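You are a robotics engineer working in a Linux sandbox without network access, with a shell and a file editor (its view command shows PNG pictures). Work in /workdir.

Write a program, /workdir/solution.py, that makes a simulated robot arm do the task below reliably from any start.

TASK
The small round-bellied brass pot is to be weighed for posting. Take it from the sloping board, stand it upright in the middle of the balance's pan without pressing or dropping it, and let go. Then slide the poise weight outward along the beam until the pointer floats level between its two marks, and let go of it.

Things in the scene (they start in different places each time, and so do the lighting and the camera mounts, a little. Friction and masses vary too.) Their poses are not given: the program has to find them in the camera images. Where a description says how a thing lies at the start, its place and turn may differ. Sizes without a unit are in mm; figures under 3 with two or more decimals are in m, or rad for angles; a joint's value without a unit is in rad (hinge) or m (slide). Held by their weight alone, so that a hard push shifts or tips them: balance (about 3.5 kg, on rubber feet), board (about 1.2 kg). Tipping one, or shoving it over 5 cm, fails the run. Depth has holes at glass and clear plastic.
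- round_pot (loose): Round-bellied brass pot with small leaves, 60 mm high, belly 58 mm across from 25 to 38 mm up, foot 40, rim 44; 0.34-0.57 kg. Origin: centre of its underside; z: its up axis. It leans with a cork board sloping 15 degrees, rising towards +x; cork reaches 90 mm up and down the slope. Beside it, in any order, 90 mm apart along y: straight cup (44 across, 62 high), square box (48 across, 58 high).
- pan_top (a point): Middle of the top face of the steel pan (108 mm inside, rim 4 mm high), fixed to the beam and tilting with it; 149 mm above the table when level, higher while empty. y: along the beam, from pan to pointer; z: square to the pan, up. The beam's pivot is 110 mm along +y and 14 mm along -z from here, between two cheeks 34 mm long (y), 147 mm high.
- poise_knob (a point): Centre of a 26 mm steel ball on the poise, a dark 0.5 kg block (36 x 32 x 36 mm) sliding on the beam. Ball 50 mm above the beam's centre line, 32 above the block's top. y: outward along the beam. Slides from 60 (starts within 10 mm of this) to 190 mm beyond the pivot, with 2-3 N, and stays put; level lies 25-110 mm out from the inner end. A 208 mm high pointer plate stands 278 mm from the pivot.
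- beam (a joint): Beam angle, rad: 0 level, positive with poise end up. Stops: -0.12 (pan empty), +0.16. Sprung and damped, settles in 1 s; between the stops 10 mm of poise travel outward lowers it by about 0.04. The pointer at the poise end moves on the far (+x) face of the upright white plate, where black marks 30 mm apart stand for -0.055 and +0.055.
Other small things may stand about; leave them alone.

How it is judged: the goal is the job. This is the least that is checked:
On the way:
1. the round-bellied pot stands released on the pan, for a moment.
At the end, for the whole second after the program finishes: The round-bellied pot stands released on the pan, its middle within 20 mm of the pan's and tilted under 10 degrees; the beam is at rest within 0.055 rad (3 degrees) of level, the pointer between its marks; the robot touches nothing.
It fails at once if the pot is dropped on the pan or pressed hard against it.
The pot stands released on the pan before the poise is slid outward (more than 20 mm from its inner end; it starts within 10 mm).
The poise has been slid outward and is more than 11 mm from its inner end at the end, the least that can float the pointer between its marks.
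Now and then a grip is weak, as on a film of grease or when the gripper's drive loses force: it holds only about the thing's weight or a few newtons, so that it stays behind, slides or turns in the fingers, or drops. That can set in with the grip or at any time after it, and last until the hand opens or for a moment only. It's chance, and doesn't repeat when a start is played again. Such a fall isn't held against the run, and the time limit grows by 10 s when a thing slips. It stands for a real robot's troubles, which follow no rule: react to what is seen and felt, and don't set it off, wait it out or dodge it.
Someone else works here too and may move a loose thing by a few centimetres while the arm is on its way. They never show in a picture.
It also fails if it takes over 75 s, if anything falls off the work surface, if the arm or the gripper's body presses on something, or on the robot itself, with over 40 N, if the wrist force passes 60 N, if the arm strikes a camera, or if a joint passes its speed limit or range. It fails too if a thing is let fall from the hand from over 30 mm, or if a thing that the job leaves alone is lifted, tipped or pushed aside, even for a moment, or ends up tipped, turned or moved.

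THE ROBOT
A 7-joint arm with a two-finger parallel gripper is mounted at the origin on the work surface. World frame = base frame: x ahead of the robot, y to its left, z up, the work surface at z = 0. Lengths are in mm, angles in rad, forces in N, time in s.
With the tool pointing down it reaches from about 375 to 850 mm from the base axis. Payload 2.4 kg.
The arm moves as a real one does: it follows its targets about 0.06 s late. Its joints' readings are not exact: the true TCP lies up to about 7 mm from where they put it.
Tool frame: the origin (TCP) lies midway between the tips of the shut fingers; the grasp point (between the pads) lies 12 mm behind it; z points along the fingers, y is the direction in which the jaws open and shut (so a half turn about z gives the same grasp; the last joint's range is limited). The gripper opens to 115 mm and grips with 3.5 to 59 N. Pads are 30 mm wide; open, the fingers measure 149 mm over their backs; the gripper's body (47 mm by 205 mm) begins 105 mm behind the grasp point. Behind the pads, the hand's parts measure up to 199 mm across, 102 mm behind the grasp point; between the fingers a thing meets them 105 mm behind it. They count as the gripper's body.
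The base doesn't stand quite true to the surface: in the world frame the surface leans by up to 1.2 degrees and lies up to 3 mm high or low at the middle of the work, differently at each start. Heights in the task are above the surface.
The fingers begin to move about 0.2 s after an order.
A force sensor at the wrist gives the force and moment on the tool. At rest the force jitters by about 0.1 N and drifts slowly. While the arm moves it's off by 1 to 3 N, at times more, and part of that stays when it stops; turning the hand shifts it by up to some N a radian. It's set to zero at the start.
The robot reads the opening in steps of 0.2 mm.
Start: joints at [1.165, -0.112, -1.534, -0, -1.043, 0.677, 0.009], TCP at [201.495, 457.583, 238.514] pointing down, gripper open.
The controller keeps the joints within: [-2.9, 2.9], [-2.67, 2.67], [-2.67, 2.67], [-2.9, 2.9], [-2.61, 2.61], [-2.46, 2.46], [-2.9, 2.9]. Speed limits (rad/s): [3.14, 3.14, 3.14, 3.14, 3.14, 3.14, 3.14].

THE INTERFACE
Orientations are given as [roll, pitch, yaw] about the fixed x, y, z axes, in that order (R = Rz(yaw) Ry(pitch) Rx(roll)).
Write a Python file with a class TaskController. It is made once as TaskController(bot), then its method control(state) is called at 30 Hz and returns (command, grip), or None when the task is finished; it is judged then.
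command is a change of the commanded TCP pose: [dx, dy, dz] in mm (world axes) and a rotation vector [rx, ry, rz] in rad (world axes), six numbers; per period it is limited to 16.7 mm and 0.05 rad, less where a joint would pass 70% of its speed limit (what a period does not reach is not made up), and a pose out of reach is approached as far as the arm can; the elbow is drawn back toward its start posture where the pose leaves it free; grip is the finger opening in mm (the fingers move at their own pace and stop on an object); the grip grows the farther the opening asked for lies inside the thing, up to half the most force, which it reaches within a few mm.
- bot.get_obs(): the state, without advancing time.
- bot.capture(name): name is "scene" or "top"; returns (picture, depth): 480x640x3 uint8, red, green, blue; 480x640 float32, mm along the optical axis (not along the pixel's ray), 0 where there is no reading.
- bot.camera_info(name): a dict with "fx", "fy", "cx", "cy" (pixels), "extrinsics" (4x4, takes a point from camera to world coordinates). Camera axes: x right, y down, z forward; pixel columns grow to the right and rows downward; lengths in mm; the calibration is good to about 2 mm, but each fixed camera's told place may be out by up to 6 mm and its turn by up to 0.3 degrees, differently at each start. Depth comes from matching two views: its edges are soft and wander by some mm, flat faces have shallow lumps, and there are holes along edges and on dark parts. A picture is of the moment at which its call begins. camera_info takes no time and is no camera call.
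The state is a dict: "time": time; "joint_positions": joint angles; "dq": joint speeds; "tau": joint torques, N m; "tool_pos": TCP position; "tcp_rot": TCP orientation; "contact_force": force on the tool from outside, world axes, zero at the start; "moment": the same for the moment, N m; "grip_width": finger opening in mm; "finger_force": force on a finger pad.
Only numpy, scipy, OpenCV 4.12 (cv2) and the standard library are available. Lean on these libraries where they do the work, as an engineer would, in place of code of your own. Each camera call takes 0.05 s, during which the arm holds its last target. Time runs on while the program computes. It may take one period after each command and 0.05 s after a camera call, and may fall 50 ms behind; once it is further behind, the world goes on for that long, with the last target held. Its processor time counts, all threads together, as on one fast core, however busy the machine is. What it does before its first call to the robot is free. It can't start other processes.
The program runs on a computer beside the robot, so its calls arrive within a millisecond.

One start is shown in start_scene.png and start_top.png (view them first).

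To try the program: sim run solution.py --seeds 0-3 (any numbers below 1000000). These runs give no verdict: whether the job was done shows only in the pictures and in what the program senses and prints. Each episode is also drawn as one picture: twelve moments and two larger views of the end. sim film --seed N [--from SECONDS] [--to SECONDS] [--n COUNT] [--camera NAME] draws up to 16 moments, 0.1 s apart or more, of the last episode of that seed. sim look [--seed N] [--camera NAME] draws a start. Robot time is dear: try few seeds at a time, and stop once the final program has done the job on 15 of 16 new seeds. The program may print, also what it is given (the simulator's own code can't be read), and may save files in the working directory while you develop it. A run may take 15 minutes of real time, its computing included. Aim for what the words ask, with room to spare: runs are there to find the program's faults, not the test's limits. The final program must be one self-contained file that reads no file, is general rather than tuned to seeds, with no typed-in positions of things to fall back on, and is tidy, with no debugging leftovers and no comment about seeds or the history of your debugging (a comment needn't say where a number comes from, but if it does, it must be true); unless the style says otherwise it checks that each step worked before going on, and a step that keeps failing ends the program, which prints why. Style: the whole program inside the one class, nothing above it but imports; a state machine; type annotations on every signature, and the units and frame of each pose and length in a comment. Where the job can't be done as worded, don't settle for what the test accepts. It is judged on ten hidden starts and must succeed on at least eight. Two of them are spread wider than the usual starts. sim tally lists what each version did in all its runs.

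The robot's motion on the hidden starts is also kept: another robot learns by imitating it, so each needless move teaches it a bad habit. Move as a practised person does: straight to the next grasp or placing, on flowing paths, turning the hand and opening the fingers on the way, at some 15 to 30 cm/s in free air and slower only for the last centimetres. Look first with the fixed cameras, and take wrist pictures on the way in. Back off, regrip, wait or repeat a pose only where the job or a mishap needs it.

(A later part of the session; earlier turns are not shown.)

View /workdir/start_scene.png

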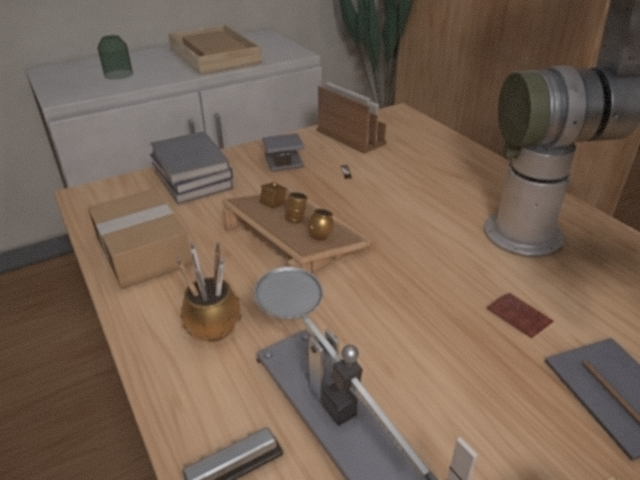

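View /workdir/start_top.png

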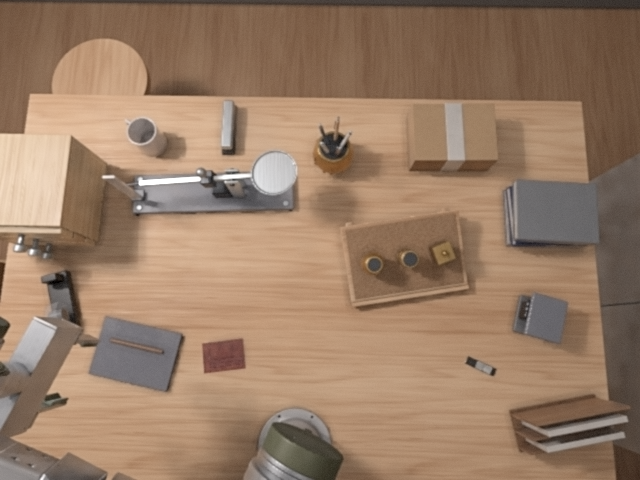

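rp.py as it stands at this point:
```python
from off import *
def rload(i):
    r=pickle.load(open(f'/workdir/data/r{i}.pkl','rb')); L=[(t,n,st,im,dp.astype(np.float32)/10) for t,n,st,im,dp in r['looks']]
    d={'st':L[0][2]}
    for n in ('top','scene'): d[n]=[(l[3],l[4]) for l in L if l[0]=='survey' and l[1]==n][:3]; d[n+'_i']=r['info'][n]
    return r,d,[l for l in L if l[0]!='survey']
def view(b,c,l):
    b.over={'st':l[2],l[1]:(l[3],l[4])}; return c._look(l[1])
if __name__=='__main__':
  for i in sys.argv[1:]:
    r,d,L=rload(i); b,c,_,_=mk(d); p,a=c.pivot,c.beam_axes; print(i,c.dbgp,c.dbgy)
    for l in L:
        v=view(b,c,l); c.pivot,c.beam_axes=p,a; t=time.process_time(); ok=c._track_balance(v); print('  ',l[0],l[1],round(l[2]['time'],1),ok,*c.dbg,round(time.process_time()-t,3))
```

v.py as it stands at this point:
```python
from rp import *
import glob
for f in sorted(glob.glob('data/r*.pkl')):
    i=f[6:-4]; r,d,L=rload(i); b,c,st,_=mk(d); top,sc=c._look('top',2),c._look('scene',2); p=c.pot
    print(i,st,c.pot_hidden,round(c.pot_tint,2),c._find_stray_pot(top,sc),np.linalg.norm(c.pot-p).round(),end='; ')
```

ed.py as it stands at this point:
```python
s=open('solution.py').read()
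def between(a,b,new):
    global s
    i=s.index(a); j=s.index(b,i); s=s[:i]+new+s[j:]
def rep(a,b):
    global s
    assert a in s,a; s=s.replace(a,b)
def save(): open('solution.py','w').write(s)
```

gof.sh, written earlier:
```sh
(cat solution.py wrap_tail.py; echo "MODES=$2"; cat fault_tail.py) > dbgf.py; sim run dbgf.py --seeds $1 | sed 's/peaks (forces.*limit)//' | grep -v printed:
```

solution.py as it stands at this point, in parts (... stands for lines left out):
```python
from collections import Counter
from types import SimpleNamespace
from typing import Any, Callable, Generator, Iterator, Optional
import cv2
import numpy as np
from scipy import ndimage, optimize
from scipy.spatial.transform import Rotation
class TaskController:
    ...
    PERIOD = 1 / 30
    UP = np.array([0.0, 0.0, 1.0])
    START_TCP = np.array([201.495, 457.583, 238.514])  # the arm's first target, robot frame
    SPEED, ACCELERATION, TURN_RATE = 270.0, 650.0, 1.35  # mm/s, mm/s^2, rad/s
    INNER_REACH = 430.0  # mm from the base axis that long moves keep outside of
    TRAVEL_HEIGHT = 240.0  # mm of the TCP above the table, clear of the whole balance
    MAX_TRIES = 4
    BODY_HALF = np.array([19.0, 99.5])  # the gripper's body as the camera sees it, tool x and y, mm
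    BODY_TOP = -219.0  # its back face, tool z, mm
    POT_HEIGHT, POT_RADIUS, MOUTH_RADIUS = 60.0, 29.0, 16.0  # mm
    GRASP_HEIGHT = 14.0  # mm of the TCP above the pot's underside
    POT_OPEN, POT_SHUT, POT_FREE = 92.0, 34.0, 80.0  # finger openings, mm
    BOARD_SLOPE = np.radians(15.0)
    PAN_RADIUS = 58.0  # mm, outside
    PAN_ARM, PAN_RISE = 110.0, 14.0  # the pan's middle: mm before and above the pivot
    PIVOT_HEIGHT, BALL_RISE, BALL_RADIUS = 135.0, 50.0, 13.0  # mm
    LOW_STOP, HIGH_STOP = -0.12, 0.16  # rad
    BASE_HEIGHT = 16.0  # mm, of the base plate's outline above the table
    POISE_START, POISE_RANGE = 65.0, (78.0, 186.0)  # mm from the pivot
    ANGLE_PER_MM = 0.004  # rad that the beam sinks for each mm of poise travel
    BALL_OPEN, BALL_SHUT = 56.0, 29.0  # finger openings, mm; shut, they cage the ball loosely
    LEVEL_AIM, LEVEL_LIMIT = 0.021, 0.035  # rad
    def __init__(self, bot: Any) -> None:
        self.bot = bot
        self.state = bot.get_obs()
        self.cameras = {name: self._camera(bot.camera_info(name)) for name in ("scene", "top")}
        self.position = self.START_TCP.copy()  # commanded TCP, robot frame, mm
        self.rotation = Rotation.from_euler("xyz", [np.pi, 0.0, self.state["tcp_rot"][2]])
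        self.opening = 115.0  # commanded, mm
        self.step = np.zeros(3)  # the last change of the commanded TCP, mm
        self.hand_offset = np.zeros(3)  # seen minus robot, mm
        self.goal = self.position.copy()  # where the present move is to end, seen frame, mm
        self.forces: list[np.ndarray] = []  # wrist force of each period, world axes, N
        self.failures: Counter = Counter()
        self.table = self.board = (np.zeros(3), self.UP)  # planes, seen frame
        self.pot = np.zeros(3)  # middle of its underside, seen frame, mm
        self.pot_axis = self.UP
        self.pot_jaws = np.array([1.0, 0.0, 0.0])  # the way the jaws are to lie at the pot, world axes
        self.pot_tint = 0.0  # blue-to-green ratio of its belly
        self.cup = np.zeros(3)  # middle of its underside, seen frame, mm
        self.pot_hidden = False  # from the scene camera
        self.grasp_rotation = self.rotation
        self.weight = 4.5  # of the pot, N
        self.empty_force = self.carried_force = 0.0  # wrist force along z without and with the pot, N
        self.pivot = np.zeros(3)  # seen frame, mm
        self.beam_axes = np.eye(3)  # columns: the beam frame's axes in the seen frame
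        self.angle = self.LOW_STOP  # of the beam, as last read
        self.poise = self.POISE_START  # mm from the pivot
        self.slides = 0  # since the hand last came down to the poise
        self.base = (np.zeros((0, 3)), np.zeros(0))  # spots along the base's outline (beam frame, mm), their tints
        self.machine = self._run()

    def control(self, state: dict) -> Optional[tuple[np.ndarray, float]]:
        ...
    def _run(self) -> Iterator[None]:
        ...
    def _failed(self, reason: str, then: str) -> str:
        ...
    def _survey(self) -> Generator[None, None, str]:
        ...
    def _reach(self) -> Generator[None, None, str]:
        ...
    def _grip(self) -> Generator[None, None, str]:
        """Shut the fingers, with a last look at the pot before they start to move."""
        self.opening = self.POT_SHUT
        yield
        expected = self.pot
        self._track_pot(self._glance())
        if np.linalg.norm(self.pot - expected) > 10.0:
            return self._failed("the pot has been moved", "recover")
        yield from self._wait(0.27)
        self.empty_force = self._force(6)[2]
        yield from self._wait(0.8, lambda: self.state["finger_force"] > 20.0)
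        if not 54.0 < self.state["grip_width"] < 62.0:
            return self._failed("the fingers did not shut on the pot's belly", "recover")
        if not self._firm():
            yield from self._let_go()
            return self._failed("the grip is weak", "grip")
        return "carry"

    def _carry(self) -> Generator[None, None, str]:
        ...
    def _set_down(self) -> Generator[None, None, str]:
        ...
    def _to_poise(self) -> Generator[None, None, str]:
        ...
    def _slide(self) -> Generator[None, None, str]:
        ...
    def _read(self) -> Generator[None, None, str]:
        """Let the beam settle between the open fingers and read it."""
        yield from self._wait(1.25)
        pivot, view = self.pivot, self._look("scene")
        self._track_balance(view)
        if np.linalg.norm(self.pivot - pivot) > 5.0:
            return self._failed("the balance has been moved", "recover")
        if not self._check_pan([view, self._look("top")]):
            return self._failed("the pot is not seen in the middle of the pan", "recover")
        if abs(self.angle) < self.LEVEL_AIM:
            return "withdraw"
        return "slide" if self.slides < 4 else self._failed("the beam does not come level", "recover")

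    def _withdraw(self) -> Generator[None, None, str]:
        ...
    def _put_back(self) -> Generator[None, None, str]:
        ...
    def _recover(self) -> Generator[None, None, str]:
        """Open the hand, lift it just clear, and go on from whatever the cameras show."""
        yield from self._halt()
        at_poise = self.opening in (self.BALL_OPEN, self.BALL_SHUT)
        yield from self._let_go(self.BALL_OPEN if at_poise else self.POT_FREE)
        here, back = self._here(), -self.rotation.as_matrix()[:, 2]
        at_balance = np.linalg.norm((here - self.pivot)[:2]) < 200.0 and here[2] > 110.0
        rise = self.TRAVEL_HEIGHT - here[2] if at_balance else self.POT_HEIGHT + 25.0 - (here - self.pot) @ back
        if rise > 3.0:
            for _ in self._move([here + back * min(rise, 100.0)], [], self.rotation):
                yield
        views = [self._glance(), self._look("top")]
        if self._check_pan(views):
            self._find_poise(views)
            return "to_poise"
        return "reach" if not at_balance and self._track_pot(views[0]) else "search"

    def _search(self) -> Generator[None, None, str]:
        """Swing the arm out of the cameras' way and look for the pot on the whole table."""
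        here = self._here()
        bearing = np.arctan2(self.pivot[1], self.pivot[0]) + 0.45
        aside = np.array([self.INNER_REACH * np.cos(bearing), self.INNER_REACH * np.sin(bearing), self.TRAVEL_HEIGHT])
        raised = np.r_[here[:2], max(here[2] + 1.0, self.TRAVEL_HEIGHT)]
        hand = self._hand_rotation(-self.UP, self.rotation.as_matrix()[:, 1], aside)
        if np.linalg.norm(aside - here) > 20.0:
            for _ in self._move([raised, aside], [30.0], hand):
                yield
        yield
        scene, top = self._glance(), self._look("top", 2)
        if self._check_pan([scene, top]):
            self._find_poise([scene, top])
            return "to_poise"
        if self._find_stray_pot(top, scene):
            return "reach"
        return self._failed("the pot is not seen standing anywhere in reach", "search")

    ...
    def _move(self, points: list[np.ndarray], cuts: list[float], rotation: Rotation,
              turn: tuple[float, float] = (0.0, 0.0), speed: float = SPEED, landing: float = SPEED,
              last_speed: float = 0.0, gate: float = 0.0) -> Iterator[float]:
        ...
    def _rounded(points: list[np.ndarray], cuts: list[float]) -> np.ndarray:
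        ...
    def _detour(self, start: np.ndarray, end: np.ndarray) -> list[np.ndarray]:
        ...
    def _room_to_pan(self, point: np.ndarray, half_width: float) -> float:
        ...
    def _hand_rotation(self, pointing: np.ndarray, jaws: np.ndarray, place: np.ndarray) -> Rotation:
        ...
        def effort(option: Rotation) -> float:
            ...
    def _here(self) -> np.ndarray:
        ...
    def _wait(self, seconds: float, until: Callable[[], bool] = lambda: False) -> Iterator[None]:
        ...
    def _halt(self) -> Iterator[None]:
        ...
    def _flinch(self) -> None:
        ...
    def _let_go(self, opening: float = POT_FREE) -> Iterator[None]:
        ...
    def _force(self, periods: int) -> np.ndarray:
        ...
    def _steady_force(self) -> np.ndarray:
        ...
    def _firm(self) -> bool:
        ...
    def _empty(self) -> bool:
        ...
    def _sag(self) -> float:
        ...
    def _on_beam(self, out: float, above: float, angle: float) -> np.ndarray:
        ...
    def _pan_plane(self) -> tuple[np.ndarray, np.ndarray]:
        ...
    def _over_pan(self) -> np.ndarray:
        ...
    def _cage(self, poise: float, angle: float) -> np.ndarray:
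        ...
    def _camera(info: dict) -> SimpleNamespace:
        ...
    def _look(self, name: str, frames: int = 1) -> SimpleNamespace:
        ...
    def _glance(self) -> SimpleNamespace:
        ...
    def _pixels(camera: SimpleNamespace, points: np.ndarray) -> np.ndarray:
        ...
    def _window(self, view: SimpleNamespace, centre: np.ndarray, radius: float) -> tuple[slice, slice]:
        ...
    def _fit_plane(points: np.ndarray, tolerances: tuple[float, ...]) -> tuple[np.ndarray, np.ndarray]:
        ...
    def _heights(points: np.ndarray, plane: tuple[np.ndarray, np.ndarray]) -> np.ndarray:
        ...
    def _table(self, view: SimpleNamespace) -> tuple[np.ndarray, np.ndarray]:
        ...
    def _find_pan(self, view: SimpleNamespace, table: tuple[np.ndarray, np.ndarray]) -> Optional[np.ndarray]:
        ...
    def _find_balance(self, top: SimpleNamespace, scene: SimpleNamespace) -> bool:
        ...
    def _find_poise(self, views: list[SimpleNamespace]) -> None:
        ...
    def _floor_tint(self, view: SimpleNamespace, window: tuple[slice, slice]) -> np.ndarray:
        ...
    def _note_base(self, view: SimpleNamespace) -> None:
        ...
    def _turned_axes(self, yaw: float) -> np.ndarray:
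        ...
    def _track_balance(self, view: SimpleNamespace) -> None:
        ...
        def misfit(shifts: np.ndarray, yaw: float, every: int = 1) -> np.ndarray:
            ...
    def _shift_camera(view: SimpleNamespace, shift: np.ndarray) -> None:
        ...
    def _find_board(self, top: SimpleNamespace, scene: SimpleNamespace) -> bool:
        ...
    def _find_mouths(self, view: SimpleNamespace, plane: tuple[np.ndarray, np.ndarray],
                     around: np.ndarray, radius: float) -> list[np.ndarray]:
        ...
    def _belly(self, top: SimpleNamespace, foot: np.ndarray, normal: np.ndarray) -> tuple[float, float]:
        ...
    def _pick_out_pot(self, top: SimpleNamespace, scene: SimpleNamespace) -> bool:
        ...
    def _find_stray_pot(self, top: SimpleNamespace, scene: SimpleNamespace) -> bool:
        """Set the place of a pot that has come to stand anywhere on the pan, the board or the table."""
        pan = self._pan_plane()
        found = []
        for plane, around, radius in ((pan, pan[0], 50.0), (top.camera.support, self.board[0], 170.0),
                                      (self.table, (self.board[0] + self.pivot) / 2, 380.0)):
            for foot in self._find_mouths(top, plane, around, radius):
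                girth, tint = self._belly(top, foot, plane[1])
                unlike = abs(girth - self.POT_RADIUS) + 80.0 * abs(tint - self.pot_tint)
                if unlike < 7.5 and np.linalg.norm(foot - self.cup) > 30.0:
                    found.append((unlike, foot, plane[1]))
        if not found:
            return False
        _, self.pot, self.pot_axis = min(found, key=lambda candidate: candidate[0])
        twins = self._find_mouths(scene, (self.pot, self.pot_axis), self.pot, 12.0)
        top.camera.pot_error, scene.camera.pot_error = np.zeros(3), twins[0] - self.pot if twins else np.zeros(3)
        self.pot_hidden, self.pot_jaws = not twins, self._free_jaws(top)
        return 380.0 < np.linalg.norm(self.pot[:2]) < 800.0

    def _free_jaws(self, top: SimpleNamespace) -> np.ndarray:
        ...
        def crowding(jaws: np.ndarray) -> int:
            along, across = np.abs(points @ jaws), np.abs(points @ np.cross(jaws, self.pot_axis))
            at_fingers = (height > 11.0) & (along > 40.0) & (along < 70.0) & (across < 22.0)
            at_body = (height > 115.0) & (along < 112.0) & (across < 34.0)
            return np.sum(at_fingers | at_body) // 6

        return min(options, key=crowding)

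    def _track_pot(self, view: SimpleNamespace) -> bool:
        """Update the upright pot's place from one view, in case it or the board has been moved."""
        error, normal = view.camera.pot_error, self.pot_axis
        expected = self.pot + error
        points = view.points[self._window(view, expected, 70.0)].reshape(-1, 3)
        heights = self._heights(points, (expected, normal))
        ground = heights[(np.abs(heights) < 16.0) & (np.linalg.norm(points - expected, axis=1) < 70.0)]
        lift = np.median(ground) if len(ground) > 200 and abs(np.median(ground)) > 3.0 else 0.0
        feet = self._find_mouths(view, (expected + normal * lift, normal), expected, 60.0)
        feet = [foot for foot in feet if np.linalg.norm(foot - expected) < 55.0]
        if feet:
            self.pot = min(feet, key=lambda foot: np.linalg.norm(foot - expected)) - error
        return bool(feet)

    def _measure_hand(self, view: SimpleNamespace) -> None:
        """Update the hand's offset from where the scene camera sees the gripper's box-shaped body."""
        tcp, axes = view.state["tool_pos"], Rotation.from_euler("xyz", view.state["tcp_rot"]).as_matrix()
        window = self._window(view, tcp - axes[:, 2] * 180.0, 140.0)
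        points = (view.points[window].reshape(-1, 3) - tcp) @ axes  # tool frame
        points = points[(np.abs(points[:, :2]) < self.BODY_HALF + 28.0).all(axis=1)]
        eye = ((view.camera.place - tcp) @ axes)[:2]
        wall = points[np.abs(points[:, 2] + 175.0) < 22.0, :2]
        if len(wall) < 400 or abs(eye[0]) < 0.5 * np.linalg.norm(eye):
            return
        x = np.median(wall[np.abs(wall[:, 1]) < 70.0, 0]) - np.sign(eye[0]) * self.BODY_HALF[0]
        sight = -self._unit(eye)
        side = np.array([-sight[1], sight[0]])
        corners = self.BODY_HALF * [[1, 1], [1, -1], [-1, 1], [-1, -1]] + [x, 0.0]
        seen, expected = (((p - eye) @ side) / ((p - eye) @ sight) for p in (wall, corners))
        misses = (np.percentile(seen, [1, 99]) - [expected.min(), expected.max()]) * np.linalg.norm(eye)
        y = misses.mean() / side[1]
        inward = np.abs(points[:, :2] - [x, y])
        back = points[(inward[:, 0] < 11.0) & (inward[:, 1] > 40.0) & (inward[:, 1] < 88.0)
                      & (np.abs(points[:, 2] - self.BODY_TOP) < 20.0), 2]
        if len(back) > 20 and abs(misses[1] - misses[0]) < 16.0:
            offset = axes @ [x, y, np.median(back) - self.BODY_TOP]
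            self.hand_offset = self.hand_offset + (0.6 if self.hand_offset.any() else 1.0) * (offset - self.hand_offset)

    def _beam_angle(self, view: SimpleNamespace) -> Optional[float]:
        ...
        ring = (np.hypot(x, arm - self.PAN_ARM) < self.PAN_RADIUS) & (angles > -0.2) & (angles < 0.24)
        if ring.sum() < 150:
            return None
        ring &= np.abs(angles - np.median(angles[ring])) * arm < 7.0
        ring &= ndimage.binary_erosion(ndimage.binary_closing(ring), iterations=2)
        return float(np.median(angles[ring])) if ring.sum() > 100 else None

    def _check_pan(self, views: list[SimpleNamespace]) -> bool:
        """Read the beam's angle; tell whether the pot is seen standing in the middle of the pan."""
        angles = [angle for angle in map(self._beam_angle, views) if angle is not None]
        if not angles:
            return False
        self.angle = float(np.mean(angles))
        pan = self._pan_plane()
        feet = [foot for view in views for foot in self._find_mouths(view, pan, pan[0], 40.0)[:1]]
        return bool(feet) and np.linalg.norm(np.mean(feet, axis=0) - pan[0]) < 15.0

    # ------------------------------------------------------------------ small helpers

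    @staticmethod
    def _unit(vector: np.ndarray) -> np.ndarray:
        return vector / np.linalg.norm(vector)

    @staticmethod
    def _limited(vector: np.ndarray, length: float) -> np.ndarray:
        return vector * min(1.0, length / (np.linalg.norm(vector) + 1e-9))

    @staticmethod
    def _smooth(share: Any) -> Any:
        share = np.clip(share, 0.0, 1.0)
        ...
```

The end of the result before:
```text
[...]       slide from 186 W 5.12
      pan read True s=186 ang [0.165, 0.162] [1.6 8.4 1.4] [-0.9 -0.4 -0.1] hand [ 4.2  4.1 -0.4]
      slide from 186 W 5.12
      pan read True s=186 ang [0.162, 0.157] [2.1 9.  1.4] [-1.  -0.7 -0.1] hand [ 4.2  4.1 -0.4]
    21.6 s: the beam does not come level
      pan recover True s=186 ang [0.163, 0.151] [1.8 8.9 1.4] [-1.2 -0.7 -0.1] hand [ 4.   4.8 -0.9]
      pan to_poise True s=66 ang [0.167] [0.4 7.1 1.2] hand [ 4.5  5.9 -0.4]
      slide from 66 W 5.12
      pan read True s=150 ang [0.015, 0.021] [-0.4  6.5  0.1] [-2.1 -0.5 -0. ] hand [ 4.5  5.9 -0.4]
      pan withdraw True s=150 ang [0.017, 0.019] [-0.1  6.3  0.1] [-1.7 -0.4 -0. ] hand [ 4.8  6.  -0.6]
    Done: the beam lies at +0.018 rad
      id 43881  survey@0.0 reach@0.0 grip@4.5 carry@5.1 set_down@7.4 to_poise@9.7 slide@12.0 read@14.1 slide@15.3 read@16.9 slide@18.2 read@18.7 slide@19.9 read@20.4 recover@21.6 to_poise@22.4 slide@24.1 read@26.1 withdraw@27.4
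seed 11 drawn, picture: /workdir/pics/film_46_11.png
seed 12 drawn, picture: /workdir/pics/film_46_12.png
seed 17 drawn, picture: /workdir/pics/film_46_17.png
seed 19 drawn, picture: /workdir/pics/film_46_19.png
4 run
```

```bash
cd /workdir; cat > v.py <<'E'
from rp import *
r,d,L=rload(49674); b,c,st,_=mk(d); p0=c.pot.copy(); o=[]
for l in L[:9]:
    if l[1]!='scene': continue
    v=view(b,c,l); u,w=c._pixels(v.camera,p0+c.pot_axis*50).astype(int); im=cv2.resize(l[3][w-45:w+35,u-35:u+35,::-1],None,fx=4,fy=4,interpolation=cv2.INTER_CUBIC)
    pts=v.points[c._window(v,c.pot,70.)].reshape(-1,3); h=c._heights(pts,(c.pot+v.camera.pot_error,c.pot_axis)); g=h[(abs(h)<16)&(np.linalg.norm(pts-c.pot,axis=1)<70)]
    ok=c._track_pot(v); print(l[0],round(l[2]['time'],1),ok,c.pot-p0,len(g),np.percentile(g,[25,50,75]))
    q=(c._pixels(v.camera,c.pot+v.camera.pot_error+c.pot_axis*60)-[u-35,w-45]+.5)*4; cv2.circle(im,tuple(q.astype(int)),2,(0,255,0),-1); o.append(im)
cv2.imwrite('a.png',np.hstack(o))
E
python3 v.py
```

View /workdir/a.png

```text
reach 3.5 True [-0.2  0.1 -0. ] 751 [-0.5  1.9  4.5]
reach 4.1 True [-0.1  0.  -0. ] 760 [-1.   0.8  3.2]
grip 5.2 True [ 3.4 -0.4  0.8] 674 [1.7 2.9 4.6]
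recover 7.5 True [-13.2  -6.5  -3.9] 797 [0.2 1.7 3.2]
grip 8.8 True [-6.1  1.9  2.6] 584 [2.2 3.8 5.7]
recover 9.5 True [-11.3   1.8   1.4] 809 [-3.6 -2.2 -0. ]
grip 10.7 True [-6.7  2.1  2.5] 723 [-4.1 -2.2  1.2]
```

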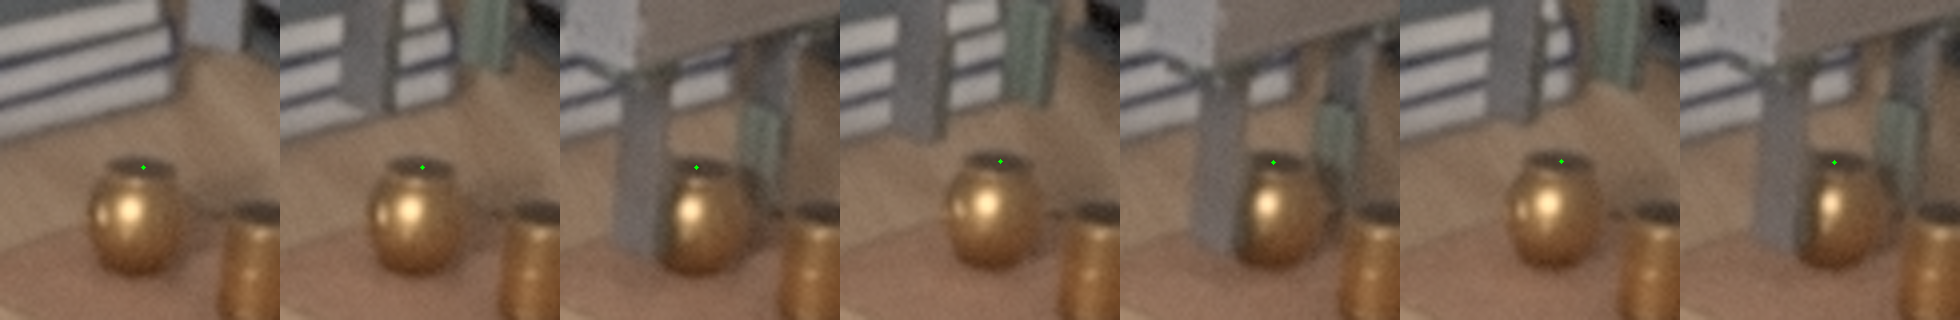

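```bash
cd /workdir; python3 - <<'E'
from ed import *
between("    def _track_pot(","    def _measure_hand",'''    def _track_pot(self, view: SimpleNamespace) -> bool:
        """Update the upright pot's place from one view, in case it or the board has been moved."""
        expected, normal = self.pot + view.camera.pot_error, self.pot_axis

        def nearest(ground: np.ndarray) -> Optional[np.ndarray]:
            feet = self._find_mouths(view, (ground, normal), expected, 60.0)
            feet = [foot for foot in feet if np.linalg.norm(foot - expected) < 55.0]
            return min(feet, key=lambda foot: np.linalg.norm(foot - expected), default=None)

        found = nearest(expected)
        if found is not None and np.linalg.norm(found - expected) > 9.0:
            points = view.points[self._window(view, found, 80.0)].reshape(-1, 3)
            heights, spread = self._heights(points, (found, normal)), np.linalg.norm(points - found, axis=1)
            around = heights[(np.abs(heights) < 16.0) & (spread > 40.0) & (spread < 80.0)]
            if len(around) > 200 and abs(np.median(around)) > 3.0:
                found = nearest(found + normal * np.median(around))
        if found is not None:
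            self.pot = found - view.camera.pot_error
        return found is not None

''')
rep('''        if np.linalg.norm(self.pot - expected) > 10.0:
            return self._failed("the pot has been moved", "recover")
''','''        if np.linalg.norm(self.pot - expected) > 12.0:
            return self._failed("the pot has been moved", "recover")
''')
between("    def _check_pan(","    # ------------------------------------------------------------------ small",'''    def _check_pan(self, views: list[SimpleNamespace]) -> bool:
        """Read the beam's angle and note a pot on the pan; tell whether it stands in the middle."""
        angles = [angle for angle in map(self._beam_angle, views) if angle is not None]
        self.pot_on_pan = False
        if not angles:
            return False
        self.angle = float(np.mean(angles))
        middle, normal = pan = self._pan_plane()
        feet = [foot for view in views for foot in self._find_mouths(view, pan, middle, 45.0)[:1]]
        if not feet:
            return False
        self.pot, self.pot_axis, self.pot_jaws = np.mean(feet, axis=0), normal, self.beam_axes[:, 0]
        self.pot_on_pan, self.pot_hidden = True, False
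        for camera in self.cameras.values():
            camera.pot_error = np.zeros(3)
        return bool(np.linalg.norm(self.pot - middle) < 15.0)

''')
rep('''        return "reach" if not at_balance and self._track_pot(views[0]) else "search"''','''        return "reach" if self.pot_on_pan or not at_balance and self._track_pot(views[0]) else "search"''')
rep("        if self._find_stray_pot(top, scene):","        if self.pot_on_pan or self._find_stray_pot(top, scene):")
rep('''anywhere on the pan, the board or the table."""
        pan = self._pan_plane()
''','''anywhere on the board or the table."""
''')
rep("((pan, pan[0], 50.0), (top.camera.support","((top.camera.support")
rep('''        self.grasp_rotation = self.rotation
''','''        self.pot_on_pan = False
        self.grasp_rotation = self.rotation
''')
rep('''        return "slide" if self.slides < 4 else''','''        allowed = 2 if self.angle > self.HIGH_STOP - 0.03 else 4
        return "slide" if self.slides < allowed else''')
save()
E
bash gof.sh 12,19 "{49674:'stay',65917:'offpan'}"; cat solution.py | sed -n 1,330p
```

```text
seed 12: ran (24.17 s)
  : {'wrist_N': 6.9, 'joint_speed': 0.34}
      mode stay
      track 3.5 True [-0.2  0.1 -0. ] hand [0. 0. 0.]
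      track 4.1 True [ 0.1 -0.1  0. ] hand [ 6.8  4.7 -3.2]
      track 5.2 True [ 3.5 -0.4  0.8] hand [ 6.1  4.8 -3. ]
    6.1 s: the grip is weak
      pan recover False s=70 ang [-0.125, -0.125] hand [ 6.2  5.4 -1.2]
      track 7.5 True [-16.6  -6.1  -4.7] hand [ 6.2  5.4 -1.2]
      track 8.8 True [4.3 0.  1. ] hand [ 6.2  5.3 -1.6]
      pan to_poise True s=70 ang [0.144] [0.5 1.4 0.2] hand [ 2.8  3.9 -5.1]
      slide from 70 W 3.75
      pan read True s=119 ang [-0.043, -0.033] [-0.2  0.3 -0. ] [-2.3 -1.4  0.1] hand [ 2.8  3.9 -5.1]
      slide from 119 W 3.75
      pan read True s=109 ang [-0.004, -0.0] [-0.4  0.3 -0. ] [-2.1 -1.1  0. ] hand [ 2.8  3.9 -5.1]
      pan withdraw True s=109 ang [0.001, -0.002] [-0.5  0.2 -0. ] [-2. -1.  0.] hand [ 3.3  5.9 -5.7]
    Done: the beam lies at -0.000 rad
      id 49674  survey@0.0 reach@0.0 grip@5.2 carry@5.7 put_back@6.1 recover@6.5 reach@7.5 grip@8.8 carry@9.3 set_down@12.3 to_poise@14.7 slide@17.1 read@18.6 slide@19.9 read@20.8 withdraw@22.0
seed 19: ran (28.48 s)
  : {'wrist_N': 8.04, 'joint_speed': 0.32}
      mode offpan
      track 3.2 True [-0.1 -0.1 -0. ] hand [ 9.5 10.2  0. ]
      track 3.8 True [-0.1 -0.  -0. ] hand [10.   8.   0.4]
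      track 4.9 True [-0.1 -0.1 -0. ] hand [9.4 7.6 1.4]
      pan to_poise False s=61 ang [0.153] [22.9  6.6  1. ] hand [4.9 9.6 1.1]
      pan to_poise False s=61 ang [0.153, 0.166] [22.3  5.9  1. ] [18.6  1.5  0.2] hand [4.9 9.6 1.1]
    11.9 s: the pot is not seen in the middle of the pan
      pan recover False s=61 ang [0.156, 0.154] [22.6  6.1  1. ] [18.6  0.9  0.1] hand [ 5.3 10.3  0.8]
      track 12.9 True [2.5 2.5 0.5] hand [ 5.3 10.3  0.8]
      track 13.9 True [-0.3 -1.  -0.2] hand [ 5.3 10.5  0.9]
      track 15.0 True [0.  0.1 0. ] hand [ 4.6 10.4  1.3]
      pan to_poise True s=61 ang [0.158] [-0.5  1.7  0.3] hand [5.2 9.9 1.6]
      slide from 61 W 4.58
      pan read True s=138 ang [0.063, 0.052] [-1.   0.9  0.1] [-4.3 -4.  -0.2] hand [5.2 9.9 1.6]
      slide from 138 W 4.58
      pan read True s=152 ang [-0.013, -0.012] [-1.8  0.2 -0. ] [-4.1 -3.6  0. ] hand [5.2 9.9 1.6]
      pan withdraw True s=152 ang [-0.017, -0.011] [-1.6  0.3 -0. ] [-4.  -3.5  0. ] hand [4.7 8.9 1. ]
    Done: the beam lies at -0.014 rad
      id 65917  survey@0.0 reach@0.0 grip@4.8 carry@5.4 set_down@8.3 to_poise@10.5 recover@11.9 reach@12.4 grip@15.0 carry@15.5 set_down@16.5 to_poise@18.5 slide@20.9 read@22.8 slide@24.0 read@25.1 withdraw@26.4
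seed 12 drawn, picture: /workdir/pics/film_48_12.png
seed 19 drawn, picture: /workdir/pics/film_48_19.png
2 run
from collections import Counter
from types import SimpleNamespace
from typing import Any, Callable, Generator, Iterator, Optional

import cv2
import numpy as np
from scipy import ndimage, optimize
from scipy.spatial.transform import Rotation


class TaskController:
    """Stands the round pot on the balance's pan and slides the poise until the beam is level.

    Lengths are in mm, angles in rad, forces in N, times in s. The frames:
      robot  the world as the arm's readings have it; all commands are in this frame
      seen   the world as the scene camera has it; all things are kept in this frame.
             The top camera is shifted onto it, and seen = robot + self.hand_offset
      tool   origin at the TCP, z along the fingers, y along the jaws' travel
      beam   origin at the pivot, x along its axle, y towards the pointer, z up
    A plane is a pair (point, unit normal). Each state is a generator that yields once
    a period and returns the name of the next state.
    """

    PERIOD = 1 / 30
    UP = np.array([0.0, 0.0, 1.0])
    START_TCP = np.array([201.495, 457.583, 238.514])  # the arm's first target, robot frame
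    SPEED, ACCELERATION, TURN_RATE = 270.0, 650.0, 1.35  # mm/s, mm/s^2, rad/s
    INNER_REACH = 430.0  # mm from the base axis that long moves keep outside of
    TRAVEL_HEIGHT = 240.0  # mm of the TCP above the table, clear of the whole balance
    MAX_TRIES = 4

    BODY_HALF = np.array([19.0, 99.5])  # the gripper's body as the camera sees it, tool x and y, mm
    BODY_TOP = -219.0  # its back face, tool z, mm

    POT_HEIGHT, POT_RADIUS, MOUTH_RADIUS = 60.0, 29.0, 16.0  # mm
    GRASP_HEIGHT = 14.0  # mm of the TCP above the pot's underside
    POT_OPEN, POT_SHUT, POT_FREE = 92.0, 34.0, 80.0  # finger openings, mm
    BOARD_SLOPE = np.radians(15.0)

    PAN_RADIUS = 58.0  # mm, outside
    PAN_ARM, PAN_RISE = 110.0, 14.0  # the pan's middle: mm before and above the pivot
    PIVOT_HEIGHT, BALL_RISE, BALL_RADIUS = 135.0, 50.0, 13.0  # mm
    LOW_STOP, HIGH_STOP = -0.12, 0.16  # rad
    BASE_HEIGHT = 16.0  # mm, of the base plate's outline above the table
    POISE_START, POISE_RANGE = 65.0, (78.0, 186.0)  # mm from the pivot
    ANGLE_PER_MM = 0.004  # rad that the beam sinks for each mm of poise travel
    BALL_OPEN, BALL_SHUT = 56.0, 29.0  # finger openings, mm; shut, they cage the ball loosely
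    LEVEL_AIM, LEVEL_LIMIT = 0.021, 0.035  # rad

    def __init__(self, bot: Any) -> None:
        self.bot = bot
        self.state = bot.get_obs()
        self.cameras = {name: self._camera(bot.camera_info(name)) for name in ("scene", "top")}
        self.position = self.START_TCP.copy()  # commanded TCP, robot frame, mm
        self.rotation = Rotation.from_euler("xyz", [np.pi, 0.0, self.state["tcp_rot"][2]])
        self.opening = 115.0  # commanded, mm
        self.step = np.zeros(3)  # the last change of the commanded TCP, mm
        self.hand_offset = np.zeros(3)  # seen minus robot, mm
        self.goal = self.position.copy()  # where the present move is to end, seen frame, mm
        self.forces: list[np.ndarray] = []  # wrist force of each period, world axes, N
        self.failures: Counter = Counter()
        self.table = self.board = (np.zeros(3), self.UP)  # planes, seen frame
        self.pot = np.zeros(3)  # middle of its underside, seen frame, mm
        self.pot_axis = self.UP
        self.pot_jaws = np.array([1.0, 0.0, 0.0])  # the way the jaws are to lie at the pot, world axes
        self.pot_tint = 0.0  # blue-to-green ratio of its belly
        self.cup = np.zeros(3)  # middle of its underside, seen frame, mm
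        self.pot_hidden = False  # from the scene camera
        self.pot_on_pan = False
        self.grasp_rotation = self.rotation
        self.weight = 4.5  # of the pot, N
        self.empty_force = self.carried_force = 0.0  # wrist force along z without and with the pot, N
        self.pivot = np.zeros(3)  # seen frame, mm
        self.beam_axes = np.eye(3)  # columns: the beam frame's axes in the seen frame
        self.angle = self.LOW_STOP  # of the beam, as last read
        self.poise = self.POISE_START  # mm from the pivot
        self.slides = 0  # since the hand last came down to the poise
        self.base = (np.zeros((0, 3)), np.zeros(0))  # spots along the base's outline (beam frame, mm), their tints
        self.machine = self._run()

    def control(self, state: dict) -> Optional[tuple[np.ndarray, float]]:
        self.state = state
        self.forces.append(np.asarray(state["contact_force"], float))
        position, rotation = self.position, self.rotation
        try:
            next(self.machine)
        except StopIteration:
            return None
        self.step = self._limited(self.position - position, 16.0)
        turn = self._limited((self.rotation * rotation.inv()).as_rotvec(), 0.049)
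        self.position, self.rotation = position + self.step, Rotation.from_rotvec(turn) * rotation
        return np.r_[self.step, turn], self.opening

    # ------------------------------------------------------------------ states

    def _run(self) -> Iterator[None]:
        states = {
            "survey": self._survey, "reach": self._reach, "grip": self._grip, "carry": self._carry,
            "set_down": self._set_down, "to_poise": self._to_poise, "slide": self._slide,
            "read": self._read, "withdraw": self._withdraw, "put_back": self._put_back,
            "recover": self._recover, "search": self._search,
        }
        name = "survey"
        while name != "end":
            name = yield from states[name]()

    def _failed(self, reason: str, then: str) -> str:
        """The state to go on with after a failed step; the end if it keeps failing."""
        self.failures[reason] += 1
        if self.failures[reason] >= self.MAX_TRIES:
            print(f"Giving up at {self.state['time']:.1f} s: {reason}")
            return "end"
        print(f"{self.state['time']:.1f} s: {reason}")
        return then

    def _survey(self) -> Generator[None, None, str]:
        """Find the table, the balance, the board and the round pot."""
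        yield
        top, scene = self._look("top", 2), self._look("scene", 2)
        if not self._find_balance(top, scene):
            return self._failed("the balance is not seen", "survey")
        if not self._find_board(top, scene):
            return self._failed("the sloping board is not seen", "survey")
        if not self._pick_out_pot(top, scene):
            return self._failed("the round pot is not seen on the board", "survey")
        return "reach"

    def _reach(self) -> Generator[None, None, str]:
        """Bring the open fingers around the pot, watching both it and the hand on the way."""
        here, axis = self._here(), self.pot_axis
        grasp = self.pot + axis * self.GRASP_HEIGHT
        self.grasp_rotation = self._hand_rotation(-axis, self.pot_jaws, grasp)
        height = (here - grasp) @ axis
        if np.linalg.norm(here - grasp - axis * height) > 70.0:
            above = grasp + axis * (self.TRAVEL_HEIGHT - 25.0 - grasp[2]).clip(90.0) / axis[2]
            points = [*self._detour(here, above), above, grasp]
            cuts = [400.0] * (len(points) - 2) + [min(self._room_to_pan(grasp, 20.0), (above - grasp) @ axis - 60.0)]
            looks = [400.0] * self.pot_hidden + [200.0, 80.0]  # mm still to go
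        else:
            points, cuts, looks = [grasp + axis * max(height - 15.0, 62.0), grasp], [12.0], []
        self.opening = self.POT_OPEN
        free_force = self._steady_force()
        for left in self._move(points, cuts, self.grasp_rotation, turn=(0.0, 70.0), landing=50.0, gate=85.0):
            if looks and left < looks[0]:
                self._track_pot(self._look("top") if looks[0] > 300.0 else self._glance())
                self.goal = self.pot + axis * self.GRASP_HEIGHT
                looks = [mark for mark in looks if mark < left]
            if left > 58.0:
                free_force = self._steady_force()
            elif (self._force(2) - free_force) @ axis > 9.0:
                self._flinch()
                return self._failed("the fingers met something on the way down", "recover")
            yield
        return "grip"

    def _grip(self) -> Generator[None, None, str]:
        """Shut the fingers, with a last look at the pot before they start to move."""
        self.opening = self.POT_SHUT
        yield
        expected = self.pot
        self._track_pot(self._glance())
        if np.linalg.norm(self.pot - expected) > 12.0:
            return self._failed("the pot has been moved", "recover")
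        yield from self._wait(0.27)
        self.empty_force = self._force(6)[2]
        yield from self._wait(0.8, lambda: self.state["finger_force"] > 20.0)
        if not 54.0 < self.state["grip_width"] < 62.0:
            return self._failed("the fingers did not shut on the pot's belly", "recover")
        if not self._firm():
            yield from self._let_go()
            return self._failed("the grip is weak", "grip")
        return "carry"

    def _carry(self) -> Generator[None, None, str]:
        """Lift the pot clear, right it and bring it just over the pan."""
        here, up = self._here(), self.beam_axes[:, 2]
        end = self._over_pan()
        on_pan = np.linalg.norm((end - here)[:2]) < 50.0
        over, clear = end + up * (5.0 if on_pan else 28.0), here + self.pot_axis * 30.0
        lifted = np.r_[clear[:2], max(over[2], clear[2] + 1.0)]
        hand = self._hand_rotation(-up, self.beam_axes[:, 0], end)
        cuts = [15.0, self._room_to_pan(here, 35.0), 28.0]
        looks, loads = [65.0, 11.0], []  # mm still to go; N
        for left in self._move([clear, lifted, over, end], cuts, hand, turn=(40.0, 25.0),
                               landing=60.0, last_speed=40.0, gate=45.0):
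            if self._empty():
                return self._failed("the pot slipped from the fingers", "recover")
            if not self._firm() and np.linalg.norm((self._here() - clear)[:2]) < 25.0 and left > 100.0:
                return self._failed("the grip is weak", "put_back")
            if looks and left < looks[0]:
                self._glance()
                looks = [mark for mark in looks if mark < left]
            self.goal = self._over_pan()
            loads.append(self._force(1)[2])
            yield
        self.carried_force = float(np.median(loads[-15:]))
        self.weight = float(np.clip(self.empty_force - np.mean(loads[4:]), 3.3, 5.6))
        return "set_down"

    def _set_down(self) -> Generator[None, None, str]:
        """Sink with the yielding pan, tilting as it does, until its stop bears the pot; let go."""
        start, upright, pivot = self.position, self.rotation, self.pivot
        above = self.PAN_RISE + self.GRASP_HEIGHT + self._sag()
        way = self._on_beam(-self.PAN_ARM, above, self.HIGH_STOP) - self._here()
        length, travel, speed = np.linalg.norm(way), 0.0, 40.0
        while (support := self._force(1)[2] - self.carried_force) < self.weight + 1.3:
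            if self._empty():
                return self._failed("the pot slipped from the fingers", "recover")
            if travel > length + 12.0:
                break
            wanted = min(np.interp(length - travel, [4.0, 14.0], [11.0, 40.0]),
                         np.interp(support, [2.5, 4.0], [40.0, 11.0]))
            speed += 0.4 * (wanted - speed)
            travel += speed * self.PERIOD
            self.position = start + way * travel / length
            tilt = 0.15 * self._smooth((travel - 12.0) / (length - 18.0))
            self.rotation = Rotation.from_rotvec(self.beam_axes[:, 0] * tilt) * upright
            yield
        self._flinch()
        yield
        self._track_balance(self._look("scene"))
        self.pot_axis = self.beam_axes[:, 2]
        if np.linalg.norm(self.pivot - pivot) > 7.0:
            return self._failed("the balance has been moved", "carry")
        if support < 2.5:
            return self._failed("the pan did not take the pot's weight", "carry")
        yield from self._let_go()
        self.weight = (self.weight + self._force(3)[2] - self.carried_force) / 2
        self.angle = self.HIGH_STOP
        return "to_poise"

    def _to_poise(self) -> Generator[None, None, str]:
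        """Hop to the poise and straddle its ball, checking the pot and the beam on the way."""
        here, up = self._here(), self.beam_axes[:, 2]
        ball = self._cage(self.poise + 2.0, self.angle)
        over = ball + up * 50.0
        hand = self._hand_rotation(-up, self.beam_axes[:, 1], ball)
        rise = (over - here) @ up
        points, cuts = ([here + up * rise, over, ball], [45.0, 16.0]) if rise > 10.0 else ([over, ball], [16.0])
        looked, free_force = False, self._steady_force()
        for left in self._move(points, cuts, hand, turn=(20.0, 35.0), landing=60.0, gate=62.0):
            if left < 150.0:
                self.opening = self.BALL_OPEN
            if not looked and left < 70.0:
                looked = True
                view = self._glance()
                if not (self._check_pan([view]) or self._check_pan([view, self._look("top")])):
                    return self._failed("the pot is not seen in the middle of the pan", "recover")
                self.goal = self._cage(self.poise + 2.0, self.angle)
            if left > 38.0:
                free_force = self._steady_force()
            elif (self._force(2) - free_force) @ up > 8.0:
                self._flinch()
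                return self._failed("the fingers met the poise on the way down", "recover")
            yield
        self.slides = 0
        return "slide"

    def _slide(self) -> Generator[None, None, str]:
        """Cage the ball, slide the poise to where the beam should lie level, and let it go."""
        goal = self.poise + self.angle / self.ANGLE_PER_MM
        if self.angle > self.HIGH_STOP - 0.03:  # against its stop the beam tells only the least travel
            goal = max(goal, 35.0 + 22.4 * self.weight)
        goal = float(np.clip(goal, *self.POISE_RANGE))
        slack = np.sign(goal - self.poise) * (self.BALL_SHUT / 2 - self.BALL_RADIUS)
        places = np.linspace(self.poise, goal, 6)[1:]
        angles = np.minimum((goal - places) * self.ANGLE_PER_MM, max(self.angle, 0.0))
        points = [self._cage(place + slack, angle) for place, angle in zip(places, angles)]
        self.opening = self.BALL_SHUT
        yield from self._wait(0.3)
        free_force = self._steady_force()
        for _ in self._move(points, [10.0] * 4, self.rotation, speed=80.0, landing=25.0):
            if np.linalg.norm(self._force(2) - free_force) > 12.0:
                self._flinch()
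                return self._failed("the poise does not slide", "recover")
            yield
        self.poise, self.opening, self.slides = goal, self.BALL_OPEN, self.slides + 1
        return "read"

    def _read(self) -> Generator[None, None, str]:
        """Let the beam settle between the open fingers and read it."""
        yield from self._wait(1.25)
        pivot, view = self.pivot, self._look("scene")
        self._track_balance(view)
        if np.linalg.norm(self.pivot - pivot) > 5.0:
            return self._failed("the balance has been moved", "recover")
        if not self._check_pan([view, self._look("top")]):
            return self._failed("the pot is not seen in the middle of the pan", "recover")
        if abs(self.angle) < self.LEVEL_AIM:
            return "withdraw"
        allowed = 2 if self.angle > self.HIGH_STOP - 0.03 else 4
        return "slide" if self.slides < allowed else self._failed("the beam does not come level", "recover")

    def _withdraw(self) -> Generator[None, None, str]:
        """Lift the hand clear and make sure that the beam stays level by itself."""
        for _ in self._move([self._here() + self.UP * 65.0], [], self.rotation):
            yield
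        if not self._check_pan([self._glance(), self._look("top")]):
            return self._failed("the pot is not seen in the middle of the pan", "search")
        if abs(self.angle) > self.LEVEL_LIMIT:
            return self._failed("the beam does not come level", "recover")
        print(f"Done: the beam lies at {self.angle:+.3f} rad")
        return "end"

    def _put_back(self) -> Generator[None, None, str]:
        """Stand a badly held pot back where it was taken from."""
        yield from self._halt()
        grasp = self.pot + self.pot_axis * self.GRASP_HEIGHT
        height = min((self._here() - grasp) @ self.pot_axis, self._sag() + 26.0)
        for _ in self._move([grasp + self.pot_axis * height], [], self.grasp_rotation, landing=45.0, last_speed=30.0):
            if self._empty():
                return "recover"
            yield
        for _ in range(round(height) + 2):
            if self._empty() or self._force(2)[2] > self.empty_force + 2.0:
                break
            self.position = self.position - self.pot_axis
            yield
        return "recover"

    def _recover(self) -> Generator[None, None, str]:
        """Open the hand, lift it just clear, and go on from whatever the cameras show."""
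        yield from self._halt()
        at_poise = self.opening in (self.BALL_OPEN, self.BALL_SHUT)
        yield from self._let_go(self.BALL_OPEN if at_poise else self.POT_FREE)
        here, back = self._here(), -self.rotation.as_matrix()[:, 2]
        at_balance = np.linalg.norm((here - self.pivot)[:2]) < 200.0 and here[2] > 110.0
        rise = self.TRAVEL_HEIGHT - here[2] if at_balance else self.POT_HEIGHT + 25.0 - (here - self.pot) @ back
        if rise > 3.0:
            for _ in self._move([here + back * min(rise, 100.0)], [], self.rotation):
```

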